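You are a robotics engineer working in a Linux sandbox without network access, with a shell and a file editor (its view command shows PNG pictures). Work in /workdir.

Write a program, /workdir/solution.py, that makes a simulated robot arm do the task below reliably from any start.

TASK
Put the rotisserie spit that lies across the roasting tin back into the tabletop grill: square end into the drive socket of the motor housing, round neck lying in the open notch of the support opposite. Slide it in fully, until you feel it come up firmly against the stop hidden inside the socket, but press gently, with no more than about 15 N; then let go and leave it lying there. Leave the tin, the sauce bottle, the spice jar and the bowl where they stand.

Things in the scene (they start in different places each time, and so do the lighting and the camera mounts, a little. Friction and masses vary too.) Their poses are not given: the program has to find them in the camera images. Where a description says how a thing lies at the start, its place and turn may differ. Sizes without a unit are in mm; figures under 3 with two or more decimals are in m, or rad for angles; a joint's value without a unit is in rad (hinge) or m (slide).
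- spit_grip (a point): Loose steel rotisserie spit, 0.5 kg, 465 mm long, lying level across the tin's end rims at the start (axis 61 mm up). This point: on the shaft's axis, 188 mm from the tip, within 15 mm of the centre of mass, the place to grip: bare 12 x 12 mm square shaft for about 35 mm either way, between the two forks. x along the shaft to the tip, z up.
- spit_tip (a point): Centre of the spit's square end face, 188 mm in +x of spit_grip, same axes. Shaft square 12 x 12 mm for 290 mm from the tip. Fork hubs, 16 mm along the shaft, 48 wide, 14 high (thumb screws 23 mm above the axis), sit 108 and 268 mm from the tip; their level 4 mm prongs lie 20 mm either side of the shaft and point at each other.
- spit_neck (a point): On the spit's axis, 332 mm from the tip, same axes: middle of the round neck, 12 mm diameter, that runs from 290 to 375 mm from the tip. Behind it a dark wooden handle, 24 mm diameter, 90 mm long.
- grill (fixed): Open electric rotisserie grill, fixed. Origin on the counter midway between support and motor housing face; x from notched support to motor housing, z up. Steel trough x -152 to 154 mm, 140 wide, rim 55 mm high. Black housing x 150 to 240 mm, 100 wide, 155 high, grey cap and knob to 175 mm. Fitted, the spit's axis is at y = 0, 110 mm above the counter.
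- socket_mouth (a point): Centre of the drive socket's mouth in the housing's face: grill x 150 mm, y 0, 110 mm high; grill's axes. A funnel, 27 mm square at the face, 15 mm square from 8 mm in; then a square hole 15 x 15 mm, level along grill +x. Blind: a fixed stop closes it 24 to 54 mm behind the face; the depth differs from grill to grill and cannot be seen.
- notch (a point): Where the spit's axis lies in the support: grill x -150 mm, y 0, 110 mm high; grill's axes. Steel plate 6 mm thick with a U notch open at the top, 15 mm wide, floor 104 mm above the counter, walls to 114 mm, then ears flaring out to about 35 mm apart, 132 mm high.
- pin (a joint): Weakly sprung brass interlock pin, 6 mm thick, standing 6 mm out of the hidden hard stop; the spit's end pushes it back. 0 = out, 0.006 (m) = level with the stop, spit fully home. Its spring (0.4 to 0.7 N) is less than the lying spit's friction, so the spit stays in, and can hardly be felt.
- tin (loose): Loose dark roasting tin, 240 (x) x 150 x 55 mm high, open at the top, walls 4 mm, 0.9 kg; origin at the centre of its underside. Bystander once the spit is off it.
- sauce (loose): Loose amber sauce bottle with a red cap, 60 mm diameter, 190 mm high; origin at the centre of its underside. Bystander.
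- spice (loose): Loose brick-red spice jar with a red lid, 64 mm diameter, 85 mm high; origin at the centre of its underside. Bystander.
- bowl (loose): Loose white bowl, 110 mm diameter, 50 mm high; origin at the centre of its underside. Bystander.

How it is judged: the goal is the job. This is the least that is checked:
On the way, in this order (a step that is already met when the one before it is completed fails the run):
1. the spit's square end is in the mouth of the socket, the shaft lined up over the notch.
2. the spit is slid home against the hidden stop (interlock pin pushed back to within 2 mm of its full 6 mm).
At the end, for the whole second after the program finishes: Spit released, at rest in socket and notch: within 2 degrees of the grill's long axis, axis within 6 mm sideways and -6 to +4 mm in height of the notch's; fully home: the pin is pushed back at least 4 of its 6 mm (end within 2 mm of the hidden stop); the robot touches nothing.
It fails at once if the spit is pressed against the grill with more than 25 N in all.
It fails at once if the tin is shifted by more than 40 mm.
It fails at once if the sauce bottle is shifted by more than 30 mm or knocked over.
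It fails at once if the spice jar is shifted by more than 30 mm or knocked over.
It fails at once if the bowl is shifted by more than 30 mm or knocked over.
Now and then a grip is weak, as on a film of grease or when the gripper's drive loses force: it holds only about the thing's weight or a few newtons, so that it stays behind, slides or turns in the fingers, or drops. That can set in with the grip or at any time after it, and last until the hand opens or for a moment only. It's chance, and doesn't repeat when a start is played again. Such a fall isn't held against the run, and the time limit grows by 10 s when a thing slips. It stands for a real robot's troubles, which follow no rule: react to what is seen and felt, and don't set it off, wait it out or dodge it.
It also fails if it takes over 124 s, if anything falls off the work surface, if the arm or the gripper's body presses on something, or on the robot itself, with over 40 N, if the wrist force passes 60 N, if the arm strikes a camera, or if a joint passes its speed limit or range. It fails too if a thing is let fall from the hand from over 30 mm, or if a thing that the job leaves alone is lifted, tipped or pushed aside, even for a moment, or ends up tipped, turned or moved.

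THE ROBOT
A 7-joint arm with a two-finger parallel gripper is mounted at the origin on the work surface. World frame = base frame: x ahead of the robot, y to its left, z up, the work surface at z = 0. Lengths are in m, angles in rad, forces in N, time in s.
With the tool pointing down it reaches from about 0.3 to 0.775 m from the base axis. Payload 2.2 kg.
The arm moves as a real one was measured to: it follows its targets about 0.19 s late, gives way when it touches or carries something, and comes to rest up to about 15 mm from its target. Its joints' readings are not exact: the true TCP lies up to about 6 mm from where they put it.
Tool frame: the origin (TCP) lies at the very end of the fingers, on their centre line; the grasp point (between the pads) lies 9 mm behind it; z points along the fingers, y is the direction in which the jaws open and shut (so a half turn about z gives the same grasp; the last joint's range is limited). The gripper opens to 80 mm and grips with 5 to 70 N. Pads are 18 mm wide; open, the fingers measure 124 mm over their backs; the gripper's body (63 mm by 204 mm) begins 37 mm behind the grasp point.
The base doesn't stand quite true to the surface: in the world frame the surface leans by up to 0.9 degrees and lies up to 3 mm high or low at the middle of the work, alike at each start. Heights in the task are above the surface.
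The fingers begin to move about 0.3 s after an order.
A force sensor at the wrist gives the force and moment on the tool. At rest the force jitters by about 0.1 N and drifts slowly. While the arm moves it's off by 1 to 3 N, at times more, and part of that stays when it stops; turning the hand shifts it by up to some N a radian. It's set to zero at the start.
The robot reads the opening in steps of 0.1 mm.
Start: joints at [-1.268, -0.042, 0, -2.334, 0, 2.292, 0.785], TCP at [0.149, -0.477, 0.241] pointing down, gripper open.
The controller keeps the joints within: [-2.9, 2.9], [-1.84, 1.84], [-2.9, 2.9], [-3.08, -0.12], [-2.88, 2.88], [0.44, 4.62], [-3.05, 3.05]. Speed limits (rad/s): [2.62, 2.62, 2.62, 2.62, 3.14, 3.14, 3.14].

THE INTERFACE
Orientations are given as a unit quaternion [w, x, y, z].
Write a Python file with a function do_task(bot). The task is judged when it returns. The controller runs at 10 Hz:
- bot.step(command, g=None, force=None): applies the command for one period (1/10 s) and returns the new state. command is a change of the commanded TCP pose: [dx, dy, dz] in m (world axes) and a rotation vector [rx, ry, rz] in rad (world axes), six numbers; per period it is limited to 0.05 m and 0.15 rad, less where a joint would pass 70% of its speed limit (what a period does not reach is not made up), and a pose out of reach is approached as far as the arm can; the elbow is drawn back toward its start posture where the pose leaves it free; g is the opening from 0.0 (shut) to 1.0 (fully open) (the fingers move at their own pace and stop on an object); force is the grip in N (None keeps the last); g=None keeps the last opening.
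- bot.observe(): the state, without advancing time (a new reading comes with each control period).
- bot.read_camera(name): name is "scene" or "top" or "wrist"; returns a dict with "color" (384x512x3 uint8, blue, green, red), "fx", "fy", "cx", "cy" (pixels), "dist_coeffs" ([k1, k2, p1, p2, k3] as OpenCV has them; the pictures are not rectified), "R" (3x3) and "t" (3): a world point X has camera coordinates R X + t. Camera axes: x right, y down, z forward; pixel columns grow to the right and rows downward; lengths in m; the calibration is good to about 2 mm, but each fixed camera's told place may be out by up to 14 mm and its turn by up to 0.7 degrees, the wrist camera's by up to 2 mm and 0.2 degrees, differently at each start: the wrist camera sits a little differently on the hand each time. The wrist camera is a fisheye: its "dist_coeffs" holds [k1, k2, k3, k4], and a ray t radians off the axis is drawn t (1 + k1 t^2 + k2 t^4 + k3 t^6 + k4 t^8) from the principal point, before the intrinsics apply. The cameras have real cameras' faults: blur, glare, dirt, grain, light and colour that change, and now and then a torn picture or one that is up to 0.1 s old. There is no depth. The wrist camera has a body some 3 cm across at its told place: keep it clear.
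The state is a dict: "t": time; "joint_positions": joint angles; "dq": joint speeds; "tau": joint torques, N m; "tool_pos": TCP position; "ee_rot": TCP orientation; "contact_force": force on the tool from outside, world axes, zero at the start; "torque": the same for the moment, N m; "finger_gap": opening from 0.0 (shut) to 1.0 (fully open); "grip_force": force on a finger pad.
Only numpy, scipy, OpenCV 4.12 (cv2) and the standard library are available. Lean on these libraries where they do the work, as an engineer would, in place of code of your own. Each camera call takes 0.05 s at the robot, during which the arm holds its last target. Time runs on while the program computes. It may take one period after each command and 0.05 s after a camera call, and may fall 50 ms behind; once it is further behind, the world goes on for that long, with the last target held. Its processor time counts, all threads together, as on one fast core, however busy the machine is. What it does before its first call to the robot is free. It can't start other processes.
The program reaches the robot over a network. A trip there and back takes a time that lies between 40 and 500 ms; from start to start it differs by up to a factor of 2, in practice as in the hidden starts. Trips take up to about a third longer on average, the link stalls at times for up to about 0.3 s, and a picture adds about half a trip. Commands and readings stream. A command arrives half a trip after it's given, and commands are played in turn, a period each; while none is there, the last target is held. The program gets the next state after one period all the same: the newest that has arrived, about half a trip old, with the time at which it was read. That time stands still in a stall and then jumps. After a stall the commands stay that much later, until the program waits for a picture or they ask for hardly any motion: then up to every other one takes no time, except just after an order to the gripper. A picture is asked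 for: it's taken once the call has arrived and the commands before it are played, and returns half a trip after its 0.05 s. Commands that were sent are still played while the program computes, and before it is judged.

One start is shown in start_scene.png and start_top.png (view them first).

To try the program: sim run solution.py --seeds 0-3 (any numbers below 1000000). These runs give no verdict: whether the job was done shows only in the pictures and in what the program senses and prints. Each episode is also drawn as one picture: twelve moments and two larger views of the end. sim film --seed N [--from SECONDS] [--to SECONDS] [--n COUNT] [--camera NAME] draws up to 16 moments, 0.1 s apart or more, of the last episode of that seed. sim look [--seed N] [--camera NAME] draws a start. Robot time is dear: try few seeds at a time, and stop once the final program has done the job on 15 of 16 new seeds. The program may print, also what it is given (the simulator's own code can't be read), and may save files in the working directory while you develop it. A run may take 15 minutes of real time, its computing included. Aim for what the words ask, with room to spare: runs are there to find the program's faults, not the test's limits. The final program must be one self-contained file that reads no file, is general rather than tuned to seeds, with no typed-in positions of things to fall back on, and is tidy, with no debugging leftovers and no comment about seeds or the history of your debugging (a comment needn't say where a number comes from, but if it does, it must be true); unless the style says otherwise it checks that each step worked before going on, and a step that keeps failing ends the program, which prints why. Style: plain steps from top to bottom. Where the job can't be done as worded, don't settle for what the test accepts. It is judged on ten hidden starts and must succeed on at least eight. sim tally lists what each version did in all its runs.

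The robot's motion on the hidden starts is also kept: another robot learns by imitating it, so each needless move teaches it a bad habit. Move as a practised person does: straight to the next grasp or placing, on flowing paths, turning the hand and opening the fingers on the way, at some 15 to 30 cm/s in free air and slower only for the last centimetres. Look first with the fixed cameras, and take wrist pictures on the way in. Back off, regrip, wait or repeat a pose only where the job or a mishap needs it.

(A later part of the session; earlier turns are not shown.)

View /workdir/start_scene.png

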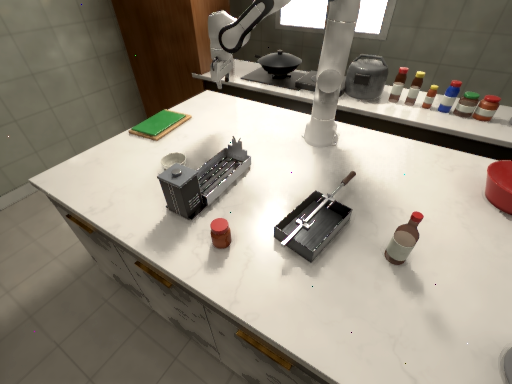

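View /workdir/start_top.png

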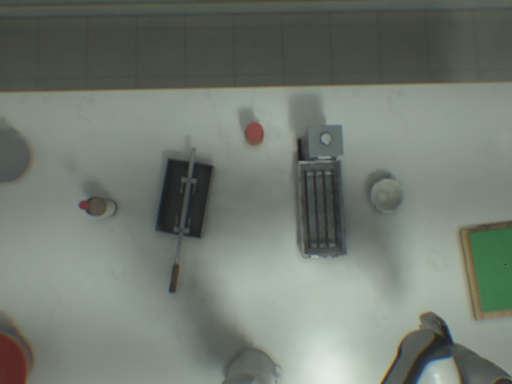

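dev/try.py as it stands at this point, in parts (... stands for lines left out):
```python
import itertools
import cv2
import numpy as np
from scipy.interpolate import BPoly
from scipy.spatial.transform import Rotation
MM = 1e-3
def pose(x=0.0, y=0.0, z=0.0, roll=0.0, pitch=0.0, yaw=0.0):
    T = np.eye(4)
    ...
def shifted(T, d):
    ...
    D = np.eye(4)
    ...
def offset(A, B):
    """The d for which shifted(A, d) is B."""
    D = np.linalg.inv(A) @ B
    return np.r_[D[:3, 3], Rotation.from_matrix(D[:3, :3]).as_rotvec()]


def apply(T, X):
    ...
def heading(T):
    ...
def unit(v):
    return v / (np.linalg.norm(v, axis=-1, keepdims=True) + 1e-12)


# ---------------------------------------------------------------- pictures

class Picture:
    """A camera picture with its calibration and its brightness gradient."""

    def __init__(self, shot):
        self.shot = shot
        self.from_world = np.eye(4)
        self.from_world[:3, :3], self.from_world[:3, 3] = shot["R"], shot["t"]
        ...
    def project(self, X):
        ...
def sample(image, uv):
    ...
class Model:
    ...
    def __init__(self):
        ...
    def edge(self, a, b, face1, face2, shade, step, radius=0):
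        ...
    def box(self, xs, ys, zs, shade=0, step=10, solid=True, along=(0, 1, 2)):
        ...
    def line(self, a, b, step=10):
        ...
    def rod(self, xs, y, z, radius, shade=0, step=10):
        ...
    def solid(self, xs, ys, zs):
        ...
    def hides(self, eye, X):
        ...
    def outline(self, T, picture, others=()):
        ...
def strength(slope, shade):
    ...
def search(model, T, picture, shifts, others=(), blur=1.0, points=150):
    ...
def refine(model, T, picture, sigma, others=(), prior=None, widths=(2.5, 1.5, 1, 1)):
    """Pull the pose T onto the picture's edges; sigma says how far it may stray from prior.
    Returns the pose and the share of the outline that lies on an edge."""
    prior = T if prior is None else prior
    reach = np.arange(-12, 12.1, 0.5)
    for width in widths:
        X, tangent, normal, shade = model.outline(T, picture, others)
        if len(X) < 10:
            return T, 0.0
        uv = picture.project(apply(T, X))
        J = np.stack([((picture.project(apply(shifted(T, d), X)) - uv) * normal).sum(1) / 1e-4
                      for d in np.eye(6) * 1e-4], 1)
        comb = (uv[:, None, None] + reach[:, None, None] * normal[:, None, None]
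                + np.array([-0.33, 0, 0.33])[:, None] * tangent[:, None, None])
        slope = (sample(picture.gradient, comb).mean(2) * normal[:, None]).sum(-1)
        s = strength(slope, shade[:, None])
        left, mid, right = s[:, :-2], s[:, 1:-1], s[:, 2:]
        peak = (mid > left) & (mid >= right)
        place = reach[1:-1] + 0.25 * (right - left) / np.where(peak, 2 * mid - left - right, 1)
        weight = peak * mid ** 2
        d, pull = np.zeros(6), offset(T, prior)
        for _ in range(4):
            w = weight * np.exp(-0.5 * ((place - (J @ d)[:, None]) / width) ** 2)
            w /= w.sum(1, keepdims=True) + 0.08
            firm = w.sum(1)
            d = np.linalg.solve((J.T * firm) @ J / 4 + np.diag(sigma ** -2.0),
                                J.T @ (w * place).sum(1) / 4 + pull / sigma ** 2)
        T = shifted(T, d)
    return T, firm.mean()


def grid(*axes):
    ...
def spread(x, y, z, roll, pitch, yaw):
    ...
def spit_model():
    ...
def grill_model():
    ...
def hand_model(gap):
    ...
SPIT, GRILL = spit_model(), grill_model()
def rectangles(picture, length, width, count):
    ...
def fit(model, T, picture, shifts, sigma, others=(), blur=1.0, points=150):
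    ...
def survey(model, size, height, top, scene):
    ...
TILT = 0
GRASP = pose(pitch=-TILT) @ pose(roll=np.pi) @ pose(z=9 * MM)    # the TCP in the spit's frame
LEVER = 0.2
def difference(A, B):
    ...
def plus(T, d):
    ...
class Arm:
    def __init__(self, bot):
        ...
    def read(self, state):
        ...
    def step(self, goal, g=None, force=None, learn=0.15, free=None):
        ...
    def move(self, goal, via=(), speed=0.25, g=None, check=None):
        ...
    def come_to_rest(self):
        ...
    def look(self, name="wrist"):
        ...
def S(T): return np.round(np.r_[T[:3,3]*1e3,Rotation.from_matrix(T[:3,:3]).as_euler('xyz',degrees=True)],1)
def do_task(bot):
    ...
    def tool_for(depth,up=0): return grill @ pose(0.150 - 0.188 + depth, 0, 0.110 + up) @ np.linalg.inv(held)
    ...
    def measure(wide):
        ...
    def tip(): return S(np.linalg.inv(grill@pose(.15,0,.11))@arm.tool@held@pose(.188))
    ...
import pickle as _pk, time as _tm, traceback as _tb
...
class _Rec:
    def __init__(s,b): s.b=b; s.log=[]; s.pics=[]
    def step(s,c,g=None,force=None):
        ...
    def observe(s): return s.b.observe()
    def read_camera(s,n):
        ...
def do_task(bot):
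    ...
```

```bash
cd /workdir; mkdir -p data/v1; mv data/r_* data/v1; cat > solution.py <<'E'
"""Put the rotisserie spit back into the grill.

The spit and the grill are found by fitting edge models, first to the fixed cameras' pictures and
then to wrist pictures taken on the way in. The spit goes in tip first with the handle a little
raised, is laid down into the notch, and is pushed home by feel.
"""
import itertools

import cv2
import numpy as np
from scipy.interpolate import BPoly
from scipy.spatial.transform import Rotation

MM = 1e-3
DEG = np.pi / 180


class Mishap(Exception):
    """A step did not work."""


# ---------------------------------------------------------------- poses (4 x 4 matrices)

inv = np.linalg.inv
norm = np.linalg.norm


def pose(x=0.0, y=0.0, z=0.0, roll=0.0, pitch=0.0, yaw=0.0):
    T = np.eye(4)
    T[:3, :3] = Rotation.from_euler("xyz", [roll, pitch, yaw]).as_matrix()
    T[:3, 3] = x, y, z
    return T


def shifted(T, d):
    """T moved by d = (translation, rotation vector) in its own axes; d may be a stack."""
    D = np.tile(np.eye(4), d.shape[:-1] + (1, 1))
    D[..., :3, :3] = Rotation.from_rotvec(d[..., 3:]).as_matrix()
    D[..., :3, 3] = d[..., :3]
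    return T @ D


def offset(A, B):
    """The d for which shifted(A, d) is B."""
    D = inv(A) @ B
    return np.r_[D[:3, 3], Rotation.from_matrix(D[:3, :3]).as_rotvec()]


def plus(T, d):
    """T moved by d = (translation, rotation vector) in world axes."""
    moved = T.copy()
    moved[:3, 3] += d[:3]
    moved[:3, :3] = Rotation.from_rotvec(d[3:]).as_matrix() @ T[:3, :3]
    return moved


def minus(A, B):
    """The d for which plus(B, d) is A."""
    return np.r_[A[:3, 3] - B[:3, 3], Rotation.from_matrix(A[:3, :3] @ B[:3, :3].T).as_rotvec()]


def raised(T, height):
    return pose(z=height) @ T


def apply(T, X):
    return X @ np.swapaxes(T[..., :3, :3], -1, -2) + (T[:3, 3] if T.ndim == 2 else T[:, None, :3, 3])


def angles(T):
    """Roll, pitch and yaw."""
    return Rotation.from_matrix(T[:3, :3]).as_euler("xyz")


def unit(v):
    return v / (norm(v, axis=-1, keepdims=True) + 1e-12)


def spread(x, y, z, roll, pitch, yaw):
    """Six numbers in mm and degrees, as m and rad."""
    return np.array([x * MM, y * MM, z * MM, roll * DEG, pitch * DEG, yaw * DEG])


def grid(x=None, y=None, z=None, roll=None, pitch=None, yaw=None):
    """All shifts on a grid; an axis is given as (reach, step) in mm or degrees."""
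    ticks = [np.arange(-a[0], a[0] + a[1] / 2, a[1]) if a else [0.0] for a in (x, y, z, roll, pitch, yaw)]
    return np.stack(np.meshgrid(*ticks), -1).reshape(-1, 6) * spread(1, 1, 1, 1, 1, 1)


# ---------------------------------------------------------------- pictures

class Picture:
    """A camera picture with its calibration and its brightness gradient."""

    def __init__(self, shot):
        self.shot = shot
        self.from_world = np.eye(4)
        self.from_world[:3, :3], self.from_world[:3, 3] = shot["R"], shot["t"]
        self.eye = inv(self.from_world)[:3, 3]
        grey = cv2.cvtColor(shot["color"], cv2.COLOR_BGR2GRAY).astype(np.float32)
        self.grey = cv2.GaussianBlur(grey, (0, 0), 0.8) / max(np.median(grey), 1)
        slope = np.dstack([cv2.Scharr(self.grey, -1, 1, 0), cv2.Scharr(self.grey, -1, 0, 1)]) / 32
        self.gradient = slope / np.sqrt(cv2.GaussianBlur(self.grey, (0, 0), 6) + 0.1)[..., None]
        self.in_front = []    # (model, pose) of whatever may hide the thing looked for

    def project(self, X):
        """Pixels of world points, for arrays of any shape."""
        c, k = self.shot, self.shot["dist_coeffs"]
        P = apply(self.from_world, X).astype(np.float32)
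        r = np.sqrt(P[..., 0] ** 2 + P[..., 1] ** 2) + 1e-9
        if len(k) == 4:
            a = np.arctan2(r, P[..., 2])
        else:
            a, k = r / np.maximum(P[..., 2], 0.01), [k[0], k[1], k[4], 0]
        s = a * a
        s = a * (1 + s * (k[0] + s * (k[1] + s * (k[2] + s * k[3])))) / r
        return np.stack([c["fx"] * s * P[..., 0] + c["cx"], c["fy"] * s * P[..., 1] + c["cy"]], -1)


def sample(image, uv):
    flat = uv.astype(np.float32).reshape(uv.shape[0], -1, 2)
    return cv2.remap(image, flat, None, cv2.INTER_LINEAR).reshape(uv.shape[:-1] + image.shape[2:])


# ---------------------------------------------------------------- edge models

class Model:
    """Points along a thing's edges, built from sizes in mm. The closer the points (step), the more
    an edge counts. A dark part is known to be darker than what lies behind it."""

    def __init__(self, origin=(0, 0, 0)):
        self.origin = np.array(origin)
        self.rows, self.solids = np.zeros((0, 14)), np.zeros((0, 2, 3))

    def edge(self, a, b, face1, face2, dark, step, radius=0):
        a, b = (a - self.origin) * MM, (b - self.origin) * MM
        n = max(1, round(norm(b - a) / (step * MM)))
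        rows = [np.r_[a + (i + 0.5) / n * (b - a), (b - a) / n, face1, face2, dark, radius * MM] for i in range(n)]
        self.rows = np.vstack([self.rows, rows])

    def line(self, a, b, step):
        self.edge(a, b, (0, 0, 1), (0, 0, -1), False, step)

    def rod(self, xs, y, z, radius, step):
        for r in (radius, -radius):
            self.edge((xs[0], y, z), (xs[1], y, z), (0, 0, 0), (0, 0, 0), False, step, r)

    def box(self, xs, ys, zs, step, dark=False, along=(0, 1, 2), solid=True):
        span = np.array([xs, ys, zs], float)
        for i, sj, sk in itertools.product(along, (0, 1), (0, 1)):
            j, k = (i + 1) % 3, (i + 2) % 3
            ends = span.T.copy()
            ends[:, j], ends[:, k] = span[j, sj], span[k, sk]
            self.edge(*ends, np.eye(3)[j] * (2 * sj - 1), np.eye(3)[k] * (2 * sk - 1), dark, step)
        if solid:
            self.solid(xs, ys, zs)

    def solid(self, xs, ys, zs):
        corners = np.sort(np.array([xs, ys, zs], float).T, axis=0) + [[0.3], [-0.3]]
        self.solids = np.vstack([self.solids, [(corners - self.origin) * MM]])

    def hides(self, eye, X):
        """Which of the points X lie behind a solid, seen from eye (all in the model's axes)."""
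        t = (self.solids[:, :, None] - X) / (eye - X + 1e-12)
        return (np.maximum(t.min(1).max(-1), 0) < np.minimum(t.max(1).min(-1), 1)).any(0)

    def outline(self, T, picture):
        """The outline that shows at pose T: points, their stretch of edge and outward normal in
        the picture, and whether they are dark."""
        X, along, face1, face2, dark, radius = np.split(self.rows, [3, 6, 9, 12, 13], axis=1)
        eye = apply(inv(T), picture.eye)
        side = unit(np.cross(along, eye - X)) * radius
        X = X + side
        uv, ahead, behind, outside = (picture.project(apply(T, X + d))
                                      for d in (0, along / 2, -along / 2, unit(face1 + face2 + side) * MM))
        tangent = ahead - behind
        normal = unit(tangent[:, ::-1] * [1, -1])
        normal *= np.where((normal * (outside - uv)).sum(1) < 0, -1, 1)[:, None]
        front1, front2 = (((eye - X) * face).sum(1) > 0 for face in (face1, face2))
        seen = ((front1 != front2) | (radius[:, 0] != 0)) & ~self.hides(eye, X)
        seen &= ((uv > 3) & (uv < np.array(picture.grey.shape[::-1]) - 4)).all(1)
        for model, place in picture.in_front:
            seen &= ~model.hides(apply(inv(place), picture.eye), apply(inv(place) @ T, X))
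        return X[seen], tangent[seen], normal[seen], dark[seen, 0] > 0


def spit_model():
    """Origin at the grip point, x towards the tip."""
    m = Model()
    m.box((-102, 188), (-6, 6), (-6, 6), step=12)
    for end in (-1, 1):
        m.box((72 * end, 88 * end)[::end], (-24, 24), (-7, 7), step=3)
        for y in (-20, 20):
            m.rod((38 * end, 70 * end), y, 0, 2, step=8)
    m.rod((-187, -102), 0, 0, 6, step=12)
    m.rod((-277, -187), 0, 0, 12, step=8)
    return m


def grill_model():
    """Built in the grill's axes; the origin is then put at the socket's mouth."""
    m = Model(origin=(150, 0, 110))
    m.box((-151, 153), (-68, 68), (4, 55), step=14, dark=True, solid=False)               # trough
    m.box((150, 240), (-50, 50), (55, 155), step=3, dark=True, along=[2])                 # housing
    m.box((149, 242), (-52, 52), (155, 161), step=8)                                      # cap
    m.box((154, 243), (-66, 66), (0, 5), step=12, dark=True)                              # foot
    m.box((-153, -147), (-50, 50), (55, 79), step=8, dark=True, along=[1, 2])             # support
    m.box((-153, -147), (-24, 24), (79, 114), step=8, dark=True, along=[2])
    m.solid((-152, -148), (-70, 70), (0, 55))
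    m.solid((150, 240), (-50, 50), (0, 55))
    m.line((150, -50, 55), (150, 50, 55), step=6)
    for s in (-1, 1):
        m.solid((-152, 154), (66 * s, 70 * s), (0, 55))
        m.line((150, 23.5 * s, 87), (150, 23.5 * s, 133), step=3)                         # socket plate
        m.line((150, -23, 110 + 23.5 * s), (150, 23, 110 + 23.5 * s), step=3)
        for y in (15, 45):
            m.rod((-110, 110), y * s, 25, 4, step=40)                                     # heating rods
    return m


def hand_model(opening):
    """The gripper, only as something that hides things from the wrist camera."""
    m = Model()
    m.solid((-24, 24), (-102, 102), (-85, -46))
    for s in (-1, 1):
        m.solid((-12, 12), (s * (opening * 40 - 1), s * (opening * 40 + 22)), (-46, 1))
    return m


SPIT, GRILL = spit_model(), grill_model()


# ---------------------------------------------------------------- fitting the models

def strength(slope, dark):
    """The gradient across an edge, squashed to 0..1."""
    slope = np.where(dark, np.maximum(slope, 0), np.abs(slope))
    return slope / (slope + 0.03)


def scores(model, T, picture, poses, blur=1.0, points=120):
    """How well each of the poses, all roughly like T, puts the outline on the picture's edges."""
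    X, _, normal, dark = model.outline(T, picture)
    if len(X) < 10:
        return np.zeros(len(poses))
    keep = np.linspace(0, len(X) - 1, min(points, len(X))).astype(int)
    gradient = sample(cv2.GaussianBlur(picture.gradient, (0, 0), blur), picture.project(apply(poses, X[keep])))
    return strength(np.einsum("pnk,nk->pn", gradient, normal[keep]), dark[keep]).mean(1)


def refine(model, T, picture, prior, sigma):
    """Pull the pose T onto the picture's edges; sigma says how far it may stray from prior.
    Returns the pose and its quality: the share of the outline that lies on an edge."""
    reach = np.arange(-8, 8.1, 0.5)
    for width in (2.5, 1.5, 1.2, 1.0):
        X, tangent, normal, dark = model.outline(T, picture)
        if len(X) < 10:
            return T, 0.0
        uv = picture.project(apply(T, X))
        J = ((picture.project(apply(shifted(T, np.eye(6) * MM), X)) - uv) * normal).sum(-1).T / MM
        comb = (uv[:, None, None] + reach[:, None, None] * normal[:, None, None]
                + np.array([-0.33, 0, 0.33])[:, None] * tangent[:, None, None])
        s = strength((sample(picture.gradient, comb).mean(2) * normal[:, None]).sum(-1), dark[:, None])
        left, mid, right = s[:, :-2], s[:, 1:-1], s[:, 2:]
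        peak = (mid > left) & (mid >= right)
        place = reach[1:-1] + 0.25 * (right - left) / np.where(peak, 2 * mid - left - right, 1)
        d, pull = np.zeros(6), offset(T, prior)
        for _ in range(6):
            w = peak * mid ** 2 * np.exp(-0.5 * ((place - (J @ d)[:, None]) / width) ** 2)
            w /= w.sum(1, keepdims=True) + 0.08
            d = np.linalg.solve((J.T * w.sum(1)) @ J / 2 + np.diag(sigma ** -2),
                                J.T @ (w * place).sum(1) / 2 + pull / sigma ** 2)
        T = shifted(T, d)
    return T, w.sum(1).mean()


def fit(model, T, picture, shifts, sigma, blur=1.0):
    """The best pose near T, by a search over shifts and a fine fit, and its quality."""
    poses = shifted(T, shifts)
    return refine(model, poses[scores(model, T, picture, poses, blur).argmax()], picture, T, sigma)


def dark_rectangles(top, length, width, count):
    """Poses on the counter of the likeliest dark rectangles (sizes in mm) at the rims' height."""
    n, cell = 260, 4 * MM
    ticks = (np.arange(n) - n / 2) * cell
    x, y = np.meshgrid(ticks + top.eye[0], ticks + top.eye[1])
    plan = sample(np.log(top.grey + 0.06), top.project(np.dstack([x, y, np.full_like(x, 55 * MM)])))
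    a, b = round(length * MM / cell / 2), round(width * MM / cell / 2)
    found = []
    for angle in range(-90, 90, 3):
        M = cv2.getRotationMatrix2D((n / 2, n / 2), angle, 1)
        turned = cv2.warpAffine(plan, M, (n, n), borderMode=cv2.BORDER_REPLICATE)
        ends = cv2.blur(np.clip(cv2.Sobel(turned, -1, 1, 0, ksize=5), -8, 8), (1, 2 * b + 1))
        sides = cv2.blur(np.clip(cv2.Sobel(turned, -1, 0, 1, ksize=5), -8, 8), (2 * a + 1, 1))
        score = a * (np.roll(sides, -b, 0) - np.roll(sides, b, 0)) + b * (np.roll(ends, -a, 1) - np.roll(ends, a, 1))
        for _ in range(count):
            _, best, _, at = cv2.minMaxLoc(score)
            cv2.circle(score, at, 30, 0, -1)
            found.append((best, (cv2.invertAffineTransform(M) @ [*at, 1] - n / 2) * cell + top.eye[:2], angle))
    kept = []
    for _, xy, angle in sorted(found, key=lambda f: -f[0]):
        if all(norm(xy - T[:2, 3]) > 0.12 for T in kept):
            kept.append(pose(*xy, yaw=angle * DEG))
    return kept[:count]


def find_level(model, size, on_rectangle, top, scene):
    """Pose and quality of a level thing that sits at about on_rectangle on a dark rectangle."""
    level = spread(50, 50, 0.1, 0.01, 0.01, 10)
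    results = []
    for rectangle, yaw in itertools.product(dark_rectangles(top, *size, count=2), (0, np.pi)):
        guess = rectangle @ pose(yaw=yaw) @ on_rectangle
        A, a = fit(model, guess, top, grid(x=(60, 6), y=(32, 4), yaw=(8, 2)), level)
        B, b = fit(model, A, scene, grid(x=(40, 4), y=(40, 4)), level)
        results.append((shifted(A, offset(A, B) / 3), (a + b) / 2))
    return max(results, key=lambda r: r[1])


#ARM
E
cat > dev/arm.py <<'E'
# ---------------------------------------------------------------- the arm

class Arm:
    """Steers a point fixed to the hand. The arm stops short of its targets, so a trim is learnt
    from the readings and added to them."""

    SCALE = np.repeat([1.0, 0.2], 3)    # m per m, m per rad

    def __init__(self, bot):
        self.bot = bot
        self.read(bot.observe())
        self.point = np.eye(4)
        self.goal = self.sent = self.tool
        self.trail, self.trims = [self.goal], [np.zeros(6)]
        self.opening = 1.0

    def read(self, state):
        self.state, self.time = state, state["t"]
        self.tool = np.eye(4)
        self.tool[:3, :3] = Rotation.from_quat(state["ee_rot"], scalar_first=True).as_matrix()
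        self.tool[:3, 3] = state["tool_pos"]
        self.force = np.array(state["contact_force"])
        self.gap = state["finger_gap"] * 80 * MM

    @property
    def at(self):
        return self.tool @ self.point

    def steer(self, point):
        """From now on goals are poses of this frame, given in the tool's frame."""
        self.goal = self.goal @ inv(self.point) @ point
        self.point, self.trail = point, [self.goal]
        self.trims = [minus(self.sent @ point, self.goal)]

    def step(self, goal, learn=1.0):
        """One period towards goal; learn (a number, or a matrix) scales what the trim takes in."""
        self.goal, self.trail = goal, self.trail[-8:] + [goal]
        trim, before = self.trims[-1], self.time
        target = plus(goal, trim) @ inv(self.point)
        self.read(self.bot.step(minus(target, self.sent), self.opening, GRIP_FORCE))
        self.sent = target
        if self.time > before:
            # The arm lags, so its error is taken from the nearest point of the recent path,
            # less the trim that has not had time to act.
            off = np.array([minus(T, self.at) for T in self.trail]) * self.SCALE
            legs = np.diff(off, axis=0)
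            u = np.clip(-(off[:-1] * legs).sum(1) / ((legs ** 2).sum(1) + 1e-12), 0, 1)
            near = off[:-1] + u[:, None] * legs
            error = np.clip(near[norm(near, axis=1).argmin()], -8 * MM, 8 * MM) / self.SCALE
            calm = 1 / (1 + (norm(off[0] - off[-1]) / 0.06) ** 2)
            change = calm * np.repeat([0.3, 0.1], 3) * (error - (trim - self.trims[0]))
            trim = np.clip((trim + np.dot(learn, change)) * self.SCALE, -0.02, 0.02) / self.SCALE
        self.trims = self.trims[-6:] + [trim]

    def path(self, goal, via=(), speed=0.25):
        """Goals, one per period, along a Bezier curve with the control points via."""
        start, u = self.goal, np.linspace(0, 1, 100)
        curve = BPoly(np.array([start[:3, 3], *via, goal[:3, 3]])[:, None], [0, 1])(u)
        length = np.r_[0, norm(np.diff(curve, axis=0), axis=1).cumsum()] + u * 1e-9
        turn = minus(goal, start)[3:]
        seconds = max(length[-1] / speed + 0.6 * min(1, length[-1] / 0.08) ** 0.5, norm(turn) / 0.6, 0.3)
        t = np.arange(0.05, seconds, 0.1)
        pace = np.sin(np.minimum(np.minimum(t, seconds - t) / 0.8, 1) * np.pi / 2)
        for w in np.interp(pace.cumsum() / pace.sum() * length[-1], length, u):
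            T = plus(start, np.r_[0, 0, 0, turn * w * w * (3 - 2 * w)])
            T[:3, 3] = [np.interp(w, u, c) for c in curve.T]
            yield T

    def move(self, goal, via=(), speed=0.25, check=lambda: None):
        for T in self.path(goal, via, speed):
            self.step(T)
            check()

    def slow_down(self):
        """Hold the goal until the arm will have stopped by the time a picture is taken."""
        for _ in range(12):
            before, then = self.tool, self.time
            self.step(self.goal)
            if norm(minus(self.tool, before)[:3]) < 0.06 * (self.time - then):
                return

    def look(self, camera="wrist"):
        picture = Picture(self.bot.read_camera(camera))
        self.read(self.bot.observe())
        if camera == "wrist":
            picture.in_front.append((hand_model(self.state["finger_gap"]), self.tool))
        return picture


# ---------------------------------------------------------------- the steps

GRIP_FORCE = 70
OPEN = 0.45                                       # wide enough for the shaft, narrow enough for the tin
GRASP = pose(z=-9 * MM, roll=np.pi)               # the spit's grip point in the tool's frame
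TIP = pose(x=188 * MM)                            # the tip in the spit's frame
HUB = pose(x=80 * MM)                             # the fork hub that the wrist camera sees
LOOK = pose(x=60 * MM, z=105 * MM)                # the tip, from the socket, when the camera sees the socket
ENTRY_PITCH = 6 * DEG                             # keeps the shaft above the notch until the tip is in
PRESS = 9.0                                       # N against the stop


def S(T): return np.round(np.r_[T[:3,3]*1e3,np.degrees(angles(T))],1)
def survey(arm):
    """Poses of the spit and the socket, from the fixed cameras."""
    for _ in range(3):
        top, scene = arm.look("top"), arm.look("scene")
        spit, spit_quality = find_level(SPIT, (240, 150), pose(x=-25 * MM, z=61 * MM), top, scene)
        socket, grill_quality = find_level(GRILL, (380, 140), pose(x=110 * MM, z=110 * MM), top, scene)
        print('survey',S(spit),spit_quality,S(socket),grill_quality)
        if spit_quality > 0.6 and grill_quality > 0.5:
            return spit, socket
    raise Mishap("the fixed cameras do not show the spit and the grill")


def swing_over(arm, spit):
    """From the start, in an arc round the base and above everything, to over the spit."""
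    arm.steer(GRASP)
    arm.opening = OPEN
    goal = raised(spit @ pose(x=-20 * MM), 0.1)
    here, there = arm.goal[:3, 3], goal[:3, 3]
    bend = 4 / 3 * np.tan((np.arctan2(there[1], there[0]) - np.arctan2(here[1], here[0])) / 4)
    leave = here + bend * np.cross([0, 0, 1], here)
    arrive = there - 0.6 * bend * np.cross([0, 0, 1], there) + [0, 0, 0.11]
    arm.move(goal, [leave, arrive], speed=0.28)


def sight_spit(arm, spit):
    """The spit's exact pose, from just above it."""
    arm.slow_down()
    for _ in range(2):
        picture = arm.look()
        seen, _ = fit(SPIT, spit, picture, grid(x=(30, 3), y=(30, 2), yaw=(2, 1)), spread(30, 30, 8, 1, 1, 3))
        seen, quality = fit(SPIT, seen, picture, grid(x=(3, 1), y=(2, 1), z=(6, 1.5)), spread(9, 9, 8, 0.3, 0.5, 3))
        print(arm.time,'spit',S(seen),quality)
        if quality > 0.5:
            return seen
    raise Mishap("the spit is not where it was thought to be")


def grip(arm, spit):
    """Go down and close on the shaft. Returns the spit's pose in the tool's frame."""
    arm.move(spit, [raised(spit, 0.05)[:3, 3]], speed=0.16)
    for _ in range(25):
        if (np.abs(offset(spit, arm.at)[:3]) < [7 * MM, 5 * MM, 7 * MM]).all():
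            break
        arm.step(spit)
    arm.opening = 0.0
    for i in range(25):
        arm.step(spit, learn=i < 5)
        if arm.gap < 19 * MM and arm.state["grip_force"] > 1:
            break
    print(arm.time,'grip',S(inv(spit)@arm.at),arm.gap,arm.state['grip_force'],arm.force)
    check_held(arm)
    return shifted(GRASP, offset(arm.at, spit) * [1, 0, 1, 0, 1, 0])


def check_held(arm):
    if not 8 * MM < arm.gap < 19 * MM:
        raise Mishap("the spit is not in the fingers")


def carry(arm, socket, held):
    """Up and across to where the wrist camera sees the socket."""
    arm.steer(held @ TIP)
    arm.trims = [arm.trims[-1] + [0, 0, 6 * MM, 0, 0, 0]]
    here, there = arm.goal[:3, 3], (socket @ LOOK)[:3, 3]
    arm.move(socket @ LOOK, [here + [0, 0, 0.17], np.r_[(here[:2] + there[:2]) / 2, there[2] + 0.02]],
             check=lambda: check_held(arm))


def sight_held(arm, picture, held):
    tool = arm.tool
    seen, quality = fit(SPIT, tool @ held, picture, grid(x=(5, 1), y=(2, 1), z=(5, 1)), spread(4, 1.5, 4, 0.3, 0.3, 0.3))
    print(arm.time,'held',S(inv(GRASP)@held),S(inv(GRASP)@inv(tool)@seen),quality,arm.force,arm.state['torque'])
    return inv(tool) @ seen


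def sight_socket(arm, picture, socket):
    seen, _ = fit(GRILL, socket, picture, grid(x=(30, 3), y=(30, 2.5), z=(6, 6)), spread(30, 30, 8, 0.7, 0.7, 1), blur=2)
    seen, quality = fit(GRILL, seen, picture, grid(x=(4, 1), y=(2, 1), z=(8, 2)), spread(9, 9, 8, 0.4, 0.4, 1))
    print('socket',S(seen),quality)
    return seen


def insert(arm, socket, held):
    arm.steer(held @ TIP)
    def tip(): return S(inv(socket)@arm.at)
    arm.move(socket @ pose(x=-14 * MM, pitch=ENTRY_PITCH), apply(socket, np.array([[-0.04, 0, 0.11], [-0.035, 0, 0.01]])),
             speed=0.13, check=lambda: check_held(arm))
    axis = socket[:3, 0]
    sideways = np.eye(6)
    sideways[:3, :3] -= np.outer(axis, axis)
    along = arm.trims[-1][:3] @ axis
    arm.trims = [sideways @ t for t in arm.trims]
    asked, pitch, lead = -14 * MM + along, ENTRY_PITCH, 18 * MM
    free, history = arm.force_free, []
    for i in range(150):
        depth, y, z = apply(inv(socket), arm.at[:3, 3])
        push = (free - arm.force) @ axis
        history.append((arm.time, depth, push))
        if i%2==0: print('  ',round(arm.time,2),round(asked*1e3,1),round(lead*1e3,1),round(pitch/DEG,1),tip(),(arm.force-free)@socket[:3,:3],arm.state['torque']*100)
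        recent = np.array([h for h in history if h[0] > arm.time - 0.45])
        stalled = len(recent) > 2 and np.ptp(recent[:, 1]) < 1 * MM
        if stalled and recent[-3:, 2].min() > PRESS - 2:
            break
        if depth > 11 * MM or pitch < ENTRY_PITCH:
            pitch = max(0.0, pitch - 0.6 * DEG)
        if push > PRESS + 2 or (stalled and asked > depth + lead - MM):
            lead = np.clip(lead + 0.3 * MM * (PRESS - push), 8 * MM, 35 * MM)
        speed = 2.5 * MM if depth > -2 * MM else 2 * MM * np.clip(2 - np.hypot(y, z) / (3 * MM), 0, 1)
        asked = min(asked + speed, depth + lead, 30 * MM if pitch > 2 * DEG else 1)
        arm.step(socket @ pose(x=asked, pitch=pitch), learn=sideways * (depth < 0))
        check_held(arm)
    for x in np.linspace(asked, depth + 8 * MM, 4):
        arm.step(socket @ pose(x=x), learn=0)
    return depth


def do_task(bot):
    np.set_printoptions(precision=1,suppress=True,linewidth=200)
    arm = Arm(bot)
    rough, socket = survey(arm)
    swing_over(arm, rough)
    spit = sight_spit(arm, rough)
    socket[:2, 3] += (spit - rough)[:2, 3] / 2
    held = grip(arm, spit)
    carry(arm, socket, held)
    arm.slow_down()
    picture = arm.look()
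    arm.force_free = arm.force
    held = sight_held(arm, picture, held)
    picture.in_front.append((SPIT, arm.tool @ held))
    socket = sight_socket(arm, picture, socket)
    depth = insert(arm, socket, held)
    sight_held(arm, arm.look(), held)
    print('end',S(inv(socket)@arm.at))
    arm.opening = OPEN
    for i in range(20):
        arm.step(arm.goal, learn=0)
        if arm.gap > 0.02: break
    print('open',S(inv(socket)@arm.at))
    arm.move(raised(arm.goal, 0.1)); arm.slow_down()
    p=arm.look()
    seen, quality = fit(SPIT, socket@pose(x=depth)@inv(TIP), p, grid(x=(10, 2), y=(4, 1), z=(6, 2)), spread(9, 9, 8, 0.3, 0.5, 3))
    print(arm.time,'final',S(inv(socket)@seen@TIP),quality)
E
cp solution.py dev/head.py; sed -i '/^#ARM/d' dev/head.py; cat dev/head.py dev/arm.py dev/wrap.py > dev/try.py; sim run dev/try.py --seeds 1-4
```

```text
seed 1: ran (29.11 s, 0.74 s of it while the program computed)
  peaks (forces smoothed over 0.04 s; joint_speed as a share of its limit): {'wrist_N': 11.77, 'joint_speed': 0.21}
  printed:
    data/r_1799216518638575220.pkl
    survey [543.8 230.5  61.    0.   -0.   -4.3] 0.8404750836557813 [ 653.7 -195.3  110.     0.    -0.     9.2] 0.6603907873280426
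    7.05 spit [554.9 223.9  63.7   1.1   1.4  -3.6] 0.7017831288986403
    10.2083 grip [ 2.2  0.5  0.4 -0.1  0.2 -0.3] 0.01138285714285714 69.99681830406189 [-0.5  0.2  3.1]
    14.3417 held [-2.2  0.  -0.4 -0.  -0.2  0. ] [-7.1  2.9  2.4 -0.  -0.3  0.2] 0.8431496295190952 [ 0.1  1.4 -5.2] [ 0. -0.  0.]
    socket [ 659.1 -209.5  100.4   -0.9    1.4   10.2] 0.6438782210494352
       16.29 -11.5 18.0 6.0 [-20.8   3.3  55.7   2.3   3.3  -0.4] [0.4 0.4 0.5] [  1.2 -21.1   1.9]
       16.51 -11.5 18.0 6.0 [-26.    6.3  34.6   2.1   4.7   0.5] [-0.9 -0.9 -1. ] [  1.9 -33.    2. ]
       16.71 -11.5 18.0 6.0 [-26.8   8.1  15.6   1.9   5.7   0.7] [-0.2 -0.  -0.8] [  4.1 -32.6   1.4]
       16.88 -11.5 18.0 6.0 [-22.9   9.1   6.7   1.8   6.1   0.8] [ 0.5 -0.2 -0.4] [  7.8 -39.1   1.1]
       17.1 -11.5 18.0 6.0 [-19.4   8.3   4.6   1.6   6.1   0.9] [ 0.3  0.1 -0.4] [  8.  -39.8   2.1]
       17.26 -11.5 18.0 6.0 [-18.8   7.5   5.1   1.4   6.1   0.9] [-0.1 -0.3 -0.4] [  8.6 -38.1   2.4]
       17.51 -11.5 18.0 6.0 [-19.    4.9   5.6   1.1   6.    0.7] [ 0.4 -0.2 -0.7] [ 11.  -37.7   1.7]
       17.69 -11.5 18.0 6.0 [-19.3   2.6   5.    0.9   6.    0.6] [ 0.5  0.4 -0.4] [  9.2 -36.3   1. ]
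       17.91 -10.1 18.0 6.0 [-19.4   0.9   3.    0.7   6.    0.5] [ 0.5  0.1 -0.2] [ 10.4 -36.5   2.8]
       18.08 -6.2 18.0 6.0 [-19.3   0.1   1.6   0.5   6.    0.4] [ 0.6 -0.1 -0.3] [ 12.9 -36.3   1.3]
       18.3 -2.2 18.0 6.0 [-19.2  -0.9   0.5   0.4   6.    0.3] [ 0.6 -0.2 -0.1] [ 12.4 -35.5   1.6]
       18.49 1.7 20.9 6.0 [-19.   -1.2  -0.3   0.3   6.    0.2] [-0.2 -0.   0.2] [ 12.2 -34.9   1.3]
       18.69 5.2 23.5 6.0 [-17.   -0.9  -0.6   0.2   6.    0.2] [ 0.5 -0.6 -0. ] [ 12.6 -34.9   0.9]
       18.91 8.5 23.5 6.0 [-12.5  -0.9  -0.1   0.1   5.9   0.1] [ 0.3 -0.8 -0.3] [ 13.8 -35.1   0.9]
       19.06 12.5 23.5 6.0 [-9.3 -1.1  0.1 -0.   5.7  0.1] [-0.2 -0.4 -0.7] [ 14.2 -34.2   0.2]
       19.25 16.2 23.5 6.0 [-5.4 -1.2  0.3 -0.1  5.6  0. ] [ 0.8 -0.6  0.2] [ 13.3 -34.1   1.8]
       19.51 20.1 23.5 6.0 [-1.2 -1.6  0.9 -0.3  5.4  0. ] [-1.1  0.2  0.7] [ 19.3 -12.    7. ]
       19.69 23.2 23.5 6.0 [ 0.5 -1.   1.4 -0.3  5.4  0.2] [-2.6  0.3  1.4] [25.4 -7.1 15.1]
       19.88 26.2 23.5 6.0 [ 5.3 -0.4  3.1 -0.4  5.1  0.3] [0.4 0.2 0.3] [ 26.6 -33.8   8.9]
       20.1 30.0 23.5 6.0 [11.2 -0.5  2.9 -0.5  4.9  0.2] [-0.4  0.9 -0.2] [ 29.4 -32.7  10.7]
       20.29 30.0 23.5 4.8 [15.4 -0.6  3.  -0.6  4.7  0.3] [0.1 0.8 0.3] [ 33.  -34.3  12.2]
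       20.47 30.0 23.5 3.6 [17.9 -0.7  2.8 -0.6  4.7  0.3] [0.1 0.3 0.1] [ 34.7 -33.   13. ]
       20.71 30.0 23.5 2.4 [21.8 -0.7  3.  -0.6  4.7  0.3] [0.  0.5 1. ] [ 35.2 -33.   13.5]
       20.91 35.0 23.5 1.2 [23.5 -0.5  2.1 -0.6  4.7  0.4] [-0.  -0.   0.6] [ 35.2 -55.9   9.9]
       21.07 40.0 23.5 0.0 [23.6 -0.5  1.6 -0.6  4.7  0.4] [-0.6  0.4  1.7] [ 34.5 -40.1  11.5]
       21.31 45.0 23.5 0.0 [26.2 -1.3  1.  -1.   3.9  0.4] [-0.6  1.2  1.9] [ 49.4 -39.4  23.8]
       21.5 50.0 23.5 0.0 [28.6 -1.4  0.6 -1.2  2.8  0.2] [-1.3  1.4  1.8] [ 51.4 -32.2  26.6]
       21.68 54.4 23.5 0.0 [32.5 -1.3  0.9 -1.2  1.8  0.1] [-0.5  1.4  2.4] [ 49.6 -29.8  24.6]
       21.9 58.5 23.5 0.0 [35.5 -1.3  2.4 -1.3  1.1  0.1] [-1.6  0.8  4.1] [34.4  1.  25.4]
       22.11 59.6 23.5 0.0 [37.2 -0.9  2.9 -1.3  0.9  0.1] [-1.2  1.1  3.7] [30.5 10.7 19.4]
       22.3 61.9 23.5 0.0 [40.5 -0.8  3.5 -1.3  0.8  0.2] [-6.3  1.6  7.4] [ 30.4 116.9  17. ]
       22.48 64.0 23.5 0.0 [40.5 -1.1  3.5 -1.3  0.7  0.2] [-6.4  1.9  6.5] [ 35.5 123.4  18.6]
       22.65 64.1 23.5 0.0 [40.6 -1.1  3.6 -1.3  0.7  0.2] [-8.   1.9  6.8] [ 31.9 151.4  17.6]
    24.0583 held [-7.1  2.9  2.4 -0.  -0.3  0.2] [-5.3  3.2  0.9  0.  -0.4  0.7] 0.7239706051163236 [-5.5  3.1  1.8] [0.5 0.9 0.3]
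    end [40.4 -1.6  2.7 -1.2  1.   0.2]
    open [42.  -2.9  4.9 -1.3  0.7  0.1]
    27.5667 final [40.7  0.8 -2.3  0.1  0.6  1. ] 0.7687493363597008
seed 2: ran (23.6 s, 0.81 s of it while the program computed)
  peaks (forces smoothed over 0.04 s; joint_speed as a share of its limit): {'wrist_N': 18.66, 'joint_speed': 0.19}
  printed:
    data/r_1799216518637748392.pkl
    survey [ 550.  -233.7   61.     0.    -0.    -9.7] 0.8501147175828201 [686.1 201.2 110.    0.    0.   -9.2] 0.719496978361708
    5.275 spit [ 550.2 -244.1   60.1   -0.4    0.5   -9. ] 0.8189494219600144
    8.175 grip [ 1.5 -1.3  1.7 -0.5  0.3 -0. ] 0.01138285714285714 69.99947547912598 [-1.1  0.4  2.6]
    12.2583 held [-1.5  0.  -1.7 -0.  -0.3 -0. ] [-5.3 -0.8 -2.1  0.1 -0.3  0. ] 0.8408319946362851 [ 0.2 -0.  -5.2] [ 0.1 -0.   0. ]
    socket [691.4 197.4 100.8  -0.2   0.2 -10.7] 0.5987989106880525
       14.22 -10.8 18.0 6.0 [-25.9  -3.2  38.7  -1.4   5.    0.8] [-1.3 -0.2 -0.1] [  7.9 -22.1  -0.6]
       14.42 -10.8 18.0 6.0 [-26.5  -7.3  20.   -1.4   5.8   0. ] [ 0.2 -0.  -0.6] [  8.7 -28.3   1. ]
       14.62 -10.8 18.0 6.0 [-23.  -10.8   6.6  -1.5   6.3  -0.6] [-0.6  0.4  0. ] [  4.2 -32.8  -0.1]
       14.83 -10.8 18.0 6.0 [-18.8 -10.6   3.4  -1.4   6.3  -0.9] [-0.5  0.  -0.1] [  6.3 -36.8  -1.5]
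       15.01 -10.8 18.0 6.0 [-18.3  -8.7   4.   -1.2   6.2  -0.9] [-0.5 -0.   0.3] [  4.5 -33.3  -1.9]
       15.22 -10.8 18.0 6.0 [-18.7  -5.6   5.   -1.1   6.1  -0.8] [-0.1  0.3  0.1] [  5.3 -32.2   0. ]
       15.43 -10.8 18.0 6.0 [-18.7  -3.9   5.3  -0.9   6.1  -0.6] [-0.  -0.2  0.5] [ -4.3 -24.8   7.8]
       15.62 -10.8 18.0 6.0 [-18.6  -3.    4.5  -0.8   6.1  -0.4] [-0.2 -0.9  1.4] [-14.3 -17.2  14.9]
       15.83 -9.6 18.0 6.0 [-18.4  -2.4   3.1  -0.7   6.1  -0.2] [-0.4 -1.   1.5] [-19.9 -11.7  18.4]
       16.02 -6.4 18.0 6.0 [-18.2  -2.1   2.1  -0.6   6.2  -0.1] [-0.3 -1.5  1.9] [-23.6  -8.5  20.3]
       16.23 -2.4 18.0 6.0 [-18.1  -1.7   1.6  -0.5   6.2   0. ] [-0.3 -1.7  2. ] [-27.8  -5.4  24.4]
       16.43 1.6 20.6 6.0 [-17.6  -1.5   1.   -0.5   6.2   0.1] [-0.5 -1.8  1.5] [-33.4  -0.3  25.9]
       16.62 3.7 20.6 6.0 [-15.6  -1.4   0.5  -0.4   6.2   0.2] [-1.3 -1.7  1.1] [-33.3   4.1  28.2]
       16.79 7.0 20.6 6.0 [-12.2  -1.3   0.3  -0.3   6.1   0.2] [-0.9 -2.6  1.3] [-36.4   3.1  31.1]
       17.02 8.4 20.6 6.0 [-10.1  -1.   -0.2  -0.2   6.1   0.3] [-4.3 -3.6  3.5] [-49.7  90.4  35.5]
       17.23 10.5 20.6 6.0 [-10.1  -0.9  -0.3  -0.1   6.1   0.3] [-4.9 -3.7  3.6] [-52.8 101.4  33.9]
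       17.43 11.5 21.5 6.0 [-10.   -0.9  -0.3  -0.1   6.1   0.3] [-7.3 -4.6  4.6] [-59.6 151.4  36.4]
       17.62 12.4 22.4 6.0 [-10.   -0.9  -0.4  -0.1   6.1   0.3] [-7.9 -4.8  4.9] [-59.6 167.   37.2]
    18.775 held [-5.3 -0.8 -2.1  0.1 -0.3  0. ] [-5.1  2.1 -6.   0.1 -0.3  0.8] 0.6500109396797822 [-3.1 -5.6  0.7] [-1.1  1.5  0.9]
    end [-9.9  1.7 -3.8  0.1  2.   1.6]
    open [-6.6  3.9  1.8  0.9  0.7  0.7]
    22.1 final [-2.2 -0.6 -3.7 -0.   0.   0.7] 0.5770093020483347
seed 3: ran (27.27 s, 0.73 s of it while the program computed)
  peaks (forces smoothed over 0.04 s; joint_speed as a share of its limit): {'wrist_N': 10.96, 'joint_speed': 0.21}
  printed:
    data/r_1799216518636705024.pkl
    survey [484.7 257.3  61.    0.    0.  -10.4] 0.8437617219418735 [ 677.2 -240.1  110.    -0.     0.     1.6] 0.677467591808318
    6.5083 spit [490.9 264.4  66.    1.9  -0.6 -10. ] 0.7559305511636553
    9.175 grip [ 1.8  0.2  1.  -0.5  0.  -0.2] 0.01138285714285714 70.04775524139404 [-1.  -0.1  0.9]
    13.225 held [-1.8  0.  -1.   0.  -0.  -0. ] [-2.8  2.3 -4.3  0.   0.1 -0.2] 0.78462858870474 [-0.6 -0.1 -5.5] [ 0.  0. -0.]
    socket [ 677.2 -238.8  110.5   -0.1   -0.2    2.4] 0.5819513446618145
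       15.18 -10.1 18.0 6.0 [-25.4   5.1  32.    1.6   5.5  -0.3] [0.4 0.9 1.2] [ -1.3 -19.1   1.1]
       15.38 -10.1 18.0 6.0 [-25.4   8.6  14.7   1.5   6.1   0.3] [ 1.   0.8 -0.2] [ -2.9 -24.5  -2. ]
       15.57 -10.1 18.0 6.0 [-22.   10.5   5.    1.5   6.4   0.7] [ 0.4 -0.1 -0.9] [ -2.4 -31.   -0.7]
       15.78 -10.1 18.0 6.0 [-19.    9.3   3.5   1.4   6.3   0.9] [ 0.9  0.1 -0.2] [ -1.3 -30.8   0.2]
       15.97 -10.1 18.0 6.0 [-18.7   6.9   4.4   1.2   6.2   0.8] [ 0.4 -0.5 -0. ] [ -0.6 -28.   -0.2]
       16.16 -10.1 18.0 6.0 [-18.9   4.6   5.1   1.1   6.2   0.8] [ 0.1  0.2 -0.3] [ -1.2 -26.7  -1.5]
       16.38 -10.1 18.0 6.0 [-18.9   3.    5.3   0.9   6.1   0.7] [ 0.1 -0.2  0.3] [  0.5 -27.1  -0.4]
       16.57 -9.7 18.0 6.0 [-18.8   1.9   3.9   0.7   6.1   0.6] [0.2 0.1 0.1] [  0.5 -26.6  -0.4]
       16.77 -6.9 18.0 6.0 [-18.7   1.3   1.7   0.6   6.1   0.5] [ 0.   0.  -0.1] [ -0.4 -25.4   0.5]
       16.98 -2.9 18.0 6.0 [-18.6   0.8   0.5   0.5   6.1   0.4] [-0.   0.1  0. ] [  2.7 -26.5  -0.6]
       17.18 1.1 20.7 6.0 [-18.    0.7   0.4   0.4   6.1   0.3] [ 0.5  0.6 -0.2] [  3.4 -25.6  -0.3]
       17.37 3.8 20.7 6.0 [-15.6   0.7   0.6   0.3   6.    0.3] [ 0.  -0.3 -0.2] [  3.5 -25.7  -0.3]
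       17.59 6.9 20.7 6.0 [-10.7   0.6   1.    0.1   5.8   0.2] [ 0.2  0.5 -0.3] [  2.6 -25.9   0.4]
       17.77 10.9 20.7 6.0 [-6.9  0.3  1.1  0.   5.7  0.2] [ 0.8  0.5 -0. ] [  3.  -25.4  -0.8]
       17.98 14.9 20.7 6.0 [-3.7 -0.   0.8 -0.1  5.6  0.2] [ 0.2 -0.2 -0. ] [  4.2 -22.9   0.2]
       18.18 18.6 20.7 6.0 [-0.4 -0.4  0.8 -0.2  5.5  0.1] [ 0.9 -0.8 -0. ] [  4.2 -22.9  -0. ]
       18.38 22.6 20.7 6.0 [ 3.6 -0.6  0.5 -0.2  5.4  0.1] [-0.5  0.1  0.1] [9.9 3.4 4.6]
       18.57 25.7 20.7 6.0 [ 7.1  0.3 -0.8 -0.3  5.3  0.3] [ 0.2  0.7 -0.5] [ 12.7 -11.7   2.8]
       18.78 30.0 20.7 6.0 [11.8  0.3 -0.6 -0.3  5.1  0.3] [-0.3  0.5 -0.9] [14.8 -2.6  6.4]
       18.98 30.0 20.7 4.8 [15.7  0.2 -1.1 -0.4  5.1  0.3] [-0.4  0.8 -0.3] [15.8 -3.8  6.7]
       19.18 30.0 20.7 3.6 [18.9  0.2 -1.3 -0.4  5.1  0.3] [-0.4  0.1 -0.8] [15.4  0.6  6.9]
       19.37 30.0 20.7 2.4 [21.6  0.3 -1.9 -0.3  5.1  0.3] [-0.1  0.3 -0.4] [ 14.1 -10.8   5.3]
       19.57 35.0 20.7 1.2 [21.7  0.1 -2.8 -0.3  5.1  0.3] [0.2 1.  0.2] [ 19.  -13.9   8.4]
       19.77 40.0 20.7 0.0 [24.1 -0.5 -2.9 -0.5  4.3  0.3] [0.5 0.6 0.9] [ 33.7 -11.1  18. ]
       19.98 45.0 20.7 0.0 [26.1 -0.5 -3.9 -0.9  3.3  0.4] [-1.   1.5  1. ] [37.2 -6.5 20.5]
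       20.18 48.7 20.7 0.0 [30.1 -0.6 -4.2 -1.   2.2  0.2] [-0.2  1.1 -0.8] [39.2 -0.6 20.4]
       20.38 53.2 20.7 0.0 [33.6  0.3 -4.8 -1.   1.4  0.1] [-0.9  1.7  0.7] [37.3  6.3  5.4]
       20.57 54.9 20.7 0.0 [34.6  0.3 -4.4 -1.   1.3  0.1] [-0.8  1.   0.3] [31.9 15.8  4.3]
       20.78 56.5 20.7 0.0 [37.5  0.5 -3.9 -1.   1.1  0.2] [-1.5  1.1  0.5] [39.3 26.4  0.1]
       20.98 59.3 20.7 0.0 [38.6  0.9 -4.3 -1.   1.1  0.2] [-5.1  3.4  2.6] [ 67.7 116.   -8.1]
       21.18 59.3 20.7 0.0 [38.6  0.9 -4.3 -1.   1.1  0.2] [-5.3  3.1  2.3] [ 63.4 118.3  -8.5]
       21.38 60.3 21.7 0.0 [38.7  0.9 -4.3 -1.   1.1  0.2] [-6.7  3.3  3. ] [ 66.8 147.   -9.4]
       21.58 61.7 23.0 0.0 [38.7  1.1 -4.7 -0.9  1.1  0.2] [-7.   3.5  3.3] [ 70.9 150.9 -11.5]
       21.78 62.9 24.2 0.0 [38.7  1.1 -4.8 -0.9  1.1  0.2] [-7.5  3.5  3.2] [ 71.5 157.7 -13.6]
    22.8917 held [-2.8  2.3 -4.3  0.   0.1 -0.2] [-2.1  1.9 -3.5  0.1  0.1 -0.2] 0.7325312439225532 [-4.8  3.8 -2.7] [ 0.8  0.7 -0.1]
    end [38.5  0.8 -6.5 -0.7  1.3  0.1]
    open [41.9 -2.9 -1.3 -1.   0.7 -0.1]
    25.8083 final [40.3 -0.3 -3.8  0.1  0.4  0.3] 0.7369708164797908
seed 4: ran (27.67 s, 0.78 s of it while the program computed)
  peaks (forces smoothed over 0.04 s; joint_speed as a share of its limit): {'wrist_N': 12.0, 'joint_speed': 0.18}
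  printed:
    data/r_1799216518640046556.pkl
    survey [ 492.8 -275.5   61.    -0.     0.   -10.1] 0.8448849559306199 [716.2 239.6 110.    0.    0.  -10. ] 0.7157249805157347
    5.4833 spit [ 512.8 -279.6   59.8    1.     1.8   -8.7] 0.7654440215355224
    8.4833 grip [ 1.3 -1.4  1.9 -0.4  0.3 -0.1] 0.01138285714285714 70.00025868415833 [0.1 0.3 0.7]
    12.9583 held [-1.3  0.  -1.9  0.  -0.3 -0. ] [-5.7  0.1 -4.3  0.  -0.3  0.2] 0.7833351881388575 [ 0.4 -0.2 -5.2] [ 0.1 -0.   0. ]
    socket [732.8 243.  112.1  -0.6   0.4 -10.3] 0.5424852482796375
       14.82 -11.6 18.0 6.0 [-24.8  -1.5  41.5  -1.3   4.7   0.4] [-0.1 -0.8 -0.3] [ 10.1 -23.4  -0.3]
       14.99 -11.6 18.0 6.0 [-25.8  -6.4  25.9  -1.5   5.5  -0.3] [-0.5  0.3  0. ] [ 11.2 -33.4  -1.2]
       15.22 -11.6 18.0 6.0 [-24.3 -11.3   8.5  -1.6   6.3  -0.8] [ 0.3 -0.1 -0.8] [  8.9 -37.    0.7]
       15.4 -11.6 18.0 6.0 [-20.6 -12.2   3.2  -1.5   6.4  -0.9] [ 0.7 -0.6  0. ] [  7.5 -39.3  -0.3]
       15.57 -11.6 18.0 6.0 [-18.8 -11.3   2.5  -1.3   6.4  -1. ] [ 0.4 -0.5  0. ] [  6.8 -41.4   0.7]
       15.77 -11.6 18.0 6.0 [-19.   -8.7   3.1  -1.2   6.3  -0.9] [ 0.1 -0.2 -0. ] [  8.4 -37.2   0.8]
       16.02 -11.6 18.0 6.0 [-19.4  -5.    3.9  -0.9   6.2  -0.7] [ 0.1 -0.5 -0.3] [  6.2 -37.3   0.3]
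       16.22 -11.5 18.0 6.0 [-19.3  -3.5   3.8  -0.7   6.1  -0.6] [-0.  -0.1 -0.2] [  5.1 -36.4  -0.3]
       16.41 -10.0 18.0 6.0 [-19.2  -2.3   2.4  -0.6   6.1  -0.5] [-0. -0. -0.] [  3.6 -34.9   1.1]
       16.57 -6.2 18.0 6.0 [-19.3  -0.8   1.2  -0.5   6.1  -0.4] [ 0.8 -0.5 -0.3] [  4.2 -36.   -0.8]
       16.79 -2.2 18.0 6.0 [-19.2   0.1   0.3  -0.4   6.1  -0.3] [0.1 0.1 0.1] [  3.6 -36.7   0.2]
       17.01 1.8 20.7 6.0 [-18.4   0.1  -0.   -0.3   6.1  -0.2] [ 0.3 -0.1  0.2] [  2.5 -34.   -0.4]
       17.2 5.8 23.5 6.0 [-15.7   0.2   0.   -0.2   6.   -0.2] [0.3 0.2 0.7] [  3.2 -35.1   0.3]
       17.4 9.8 23.5 6.0 [-11.4   0.4   0.3  -0.    5.8  -0.1] [ 0.7 -0.2  0.2] [  3.2 -36.1   0.4]
       17.58 13.8 23.5 6.0 [-7.3  0.5  0.6  0.1  5.7 -0.1] [0.3 0.6 0. ] [  2.5 -33.   -0.4]
       17.81 17.8 23.5 6.0 [-2.7  0.9  0.7  0.3  5.5 -0.1] [ 0.1 -0.   0.6] [  3.4 -19.9  -1. ]
       17.98 22.3 23.5 6.0 [-0.1  1.3 -0.6  0.3  5.5 -0.1] [-0.3  0.  -0.7] [ 5.7 -7.7 -0.5]
       18.21 25.4 23.5 6.0 [ 3.6  1.2 -2.2  0.4  5.4 -0.2] [-0.4 -1.  -1.2] [-3.5 -7.8 -5. ]
       18.42 28.7 23.5 6.0 [ 9.2  1.  -1.9  0.5  5.2 -0.2] [-0.4 -1.  -0.8] [ 1.1 -4.5 -4.2]
       18.6 30.0 23.5 6.0 [12.9  0.9 -2.4  0.5  5.2 -0.2] [-0.7 -0.2 -1.2] [-1.3 -5.  -5.6]
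       18.82 30.0 23.5 4.8 [16.7  0.8 -2.3  0.4  5.3 -0.2] [-0.7 -0.  -1.7] [ 0.3  0.4 -4.3]
       18.97 30.0 23.5 3.6 [18.9  0.8 -2.3  0.3  5.3 -0.2] [-0.1 -0.6 -1.1] [ 0.6  2.3 -5.4]
       19.21 30.0 23.5 2.4 [22.   0.8 -2.7  0.3  5.3 -0.2] [-0.4 -0.4 -1.2] [-1.4 -1.7 -6.9]
       19.41 35.0 23.5 1.2 [22.2  0.5 -3.5  0.3  5.3 -0.2] [ 0.2 -0.3 -0.9] [ -2.4 -18.8  -3.2]
       19.62 40.0 23.5 0.0 [23.3  0.6 -3.5  0.4  5.1 -0.3] [ 0.  -1.   0.2] [-23.8  -1.   -0.7]
       19.81 45.0 23.5 0.0 [25.6 -0.5 -3.   0.6  4.3 -0.3] [-0.8 -2.2  2.5] [-51.2  22.2  23.2]
       20.02 50.0 23.5 0.0 [28.2 -1.1 -1.9  0.5  3.2 -0.1] [ 0.1 -3.5  2.1] [-55.5  42.9  34.7]
       20.22 52.9 23.5 0.0 [32.2 -1.6 -0.9  0.5  2.2  0.2] [ 0.3 -3.2  3.5] [-63.9  55.3  48.1]
       20.41 56.7 23.5 0.0 [34.6 -2.1 -1.5  0.4  1.7  0.3] [ 0.3 -2.7  2.8] [-48.7  48.2  53.2]
       20.61 59.1 23.5 0.0 [37.  -2.7 -2.   0.4  1.6  0.4] [-0.8 -3.2  1.5] [-53.4  36.4  53.6]
       20.8 61.9 23.5 0.0 [39.9 -2.5 -4.   0.4  1.5  0.5] [-1.  -3.7  1. ] [-55.   24.6  53.1]
       21.0 64.6 23.5 0.0 [42.8 -1.9 -4.9  0.4  1.4  0.6] [-5.8 -5.5  2.9] [-91.4 126.7  56.6]
       21.21 66.3 23.5 0.0 [42.8 -1.7 -5.   0.4  1.4  0.6] [-6.2 -5.3  3. ] [-79.8 139.8  54.4]
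       21.4 66.4 23.5 0.0 [42.9 -1.6 -4.9  0.4  1.4  0.6] [-7.6 -5.4  3. ] [-77.8 168.2  53.2]
       21.62 67.0 24.1 0.0 [42.9 -1.6 -5.2  0.3  1.5  0.7] [-9.2 -5.6  3.4] [-78.3 200.4  51.5]
    22.7833 held [-5.7  0.1 -4.3  0.  -0.3  0.2] [-3.9  1.3 -4.1 -0.1 -0.4  0.9] 0.7241725589236695 [-4.5 -4.5 -2.5] [-0.9  0.9  0.5]
    end [42.7 -1.4 -6.3  0.1  1.8  0.7]
    open [47.3  4.5  2.2  0.8  0.7  0.8]
    26.1417 final [45.4  1.8 -2.8  0.1  0.5  1.5] 0.7066410483380507
seed 1 drawn, picture: /workdir/pics/film_16_1.png
seed 2 drawn, picture: /workdir/pics/film_16_2.png
seed 3 drawn, picture: /workdir/pics/film_16_3.png
seed 4 drawn, picture: /workdir/pics/film_16_4.png
4 run
```

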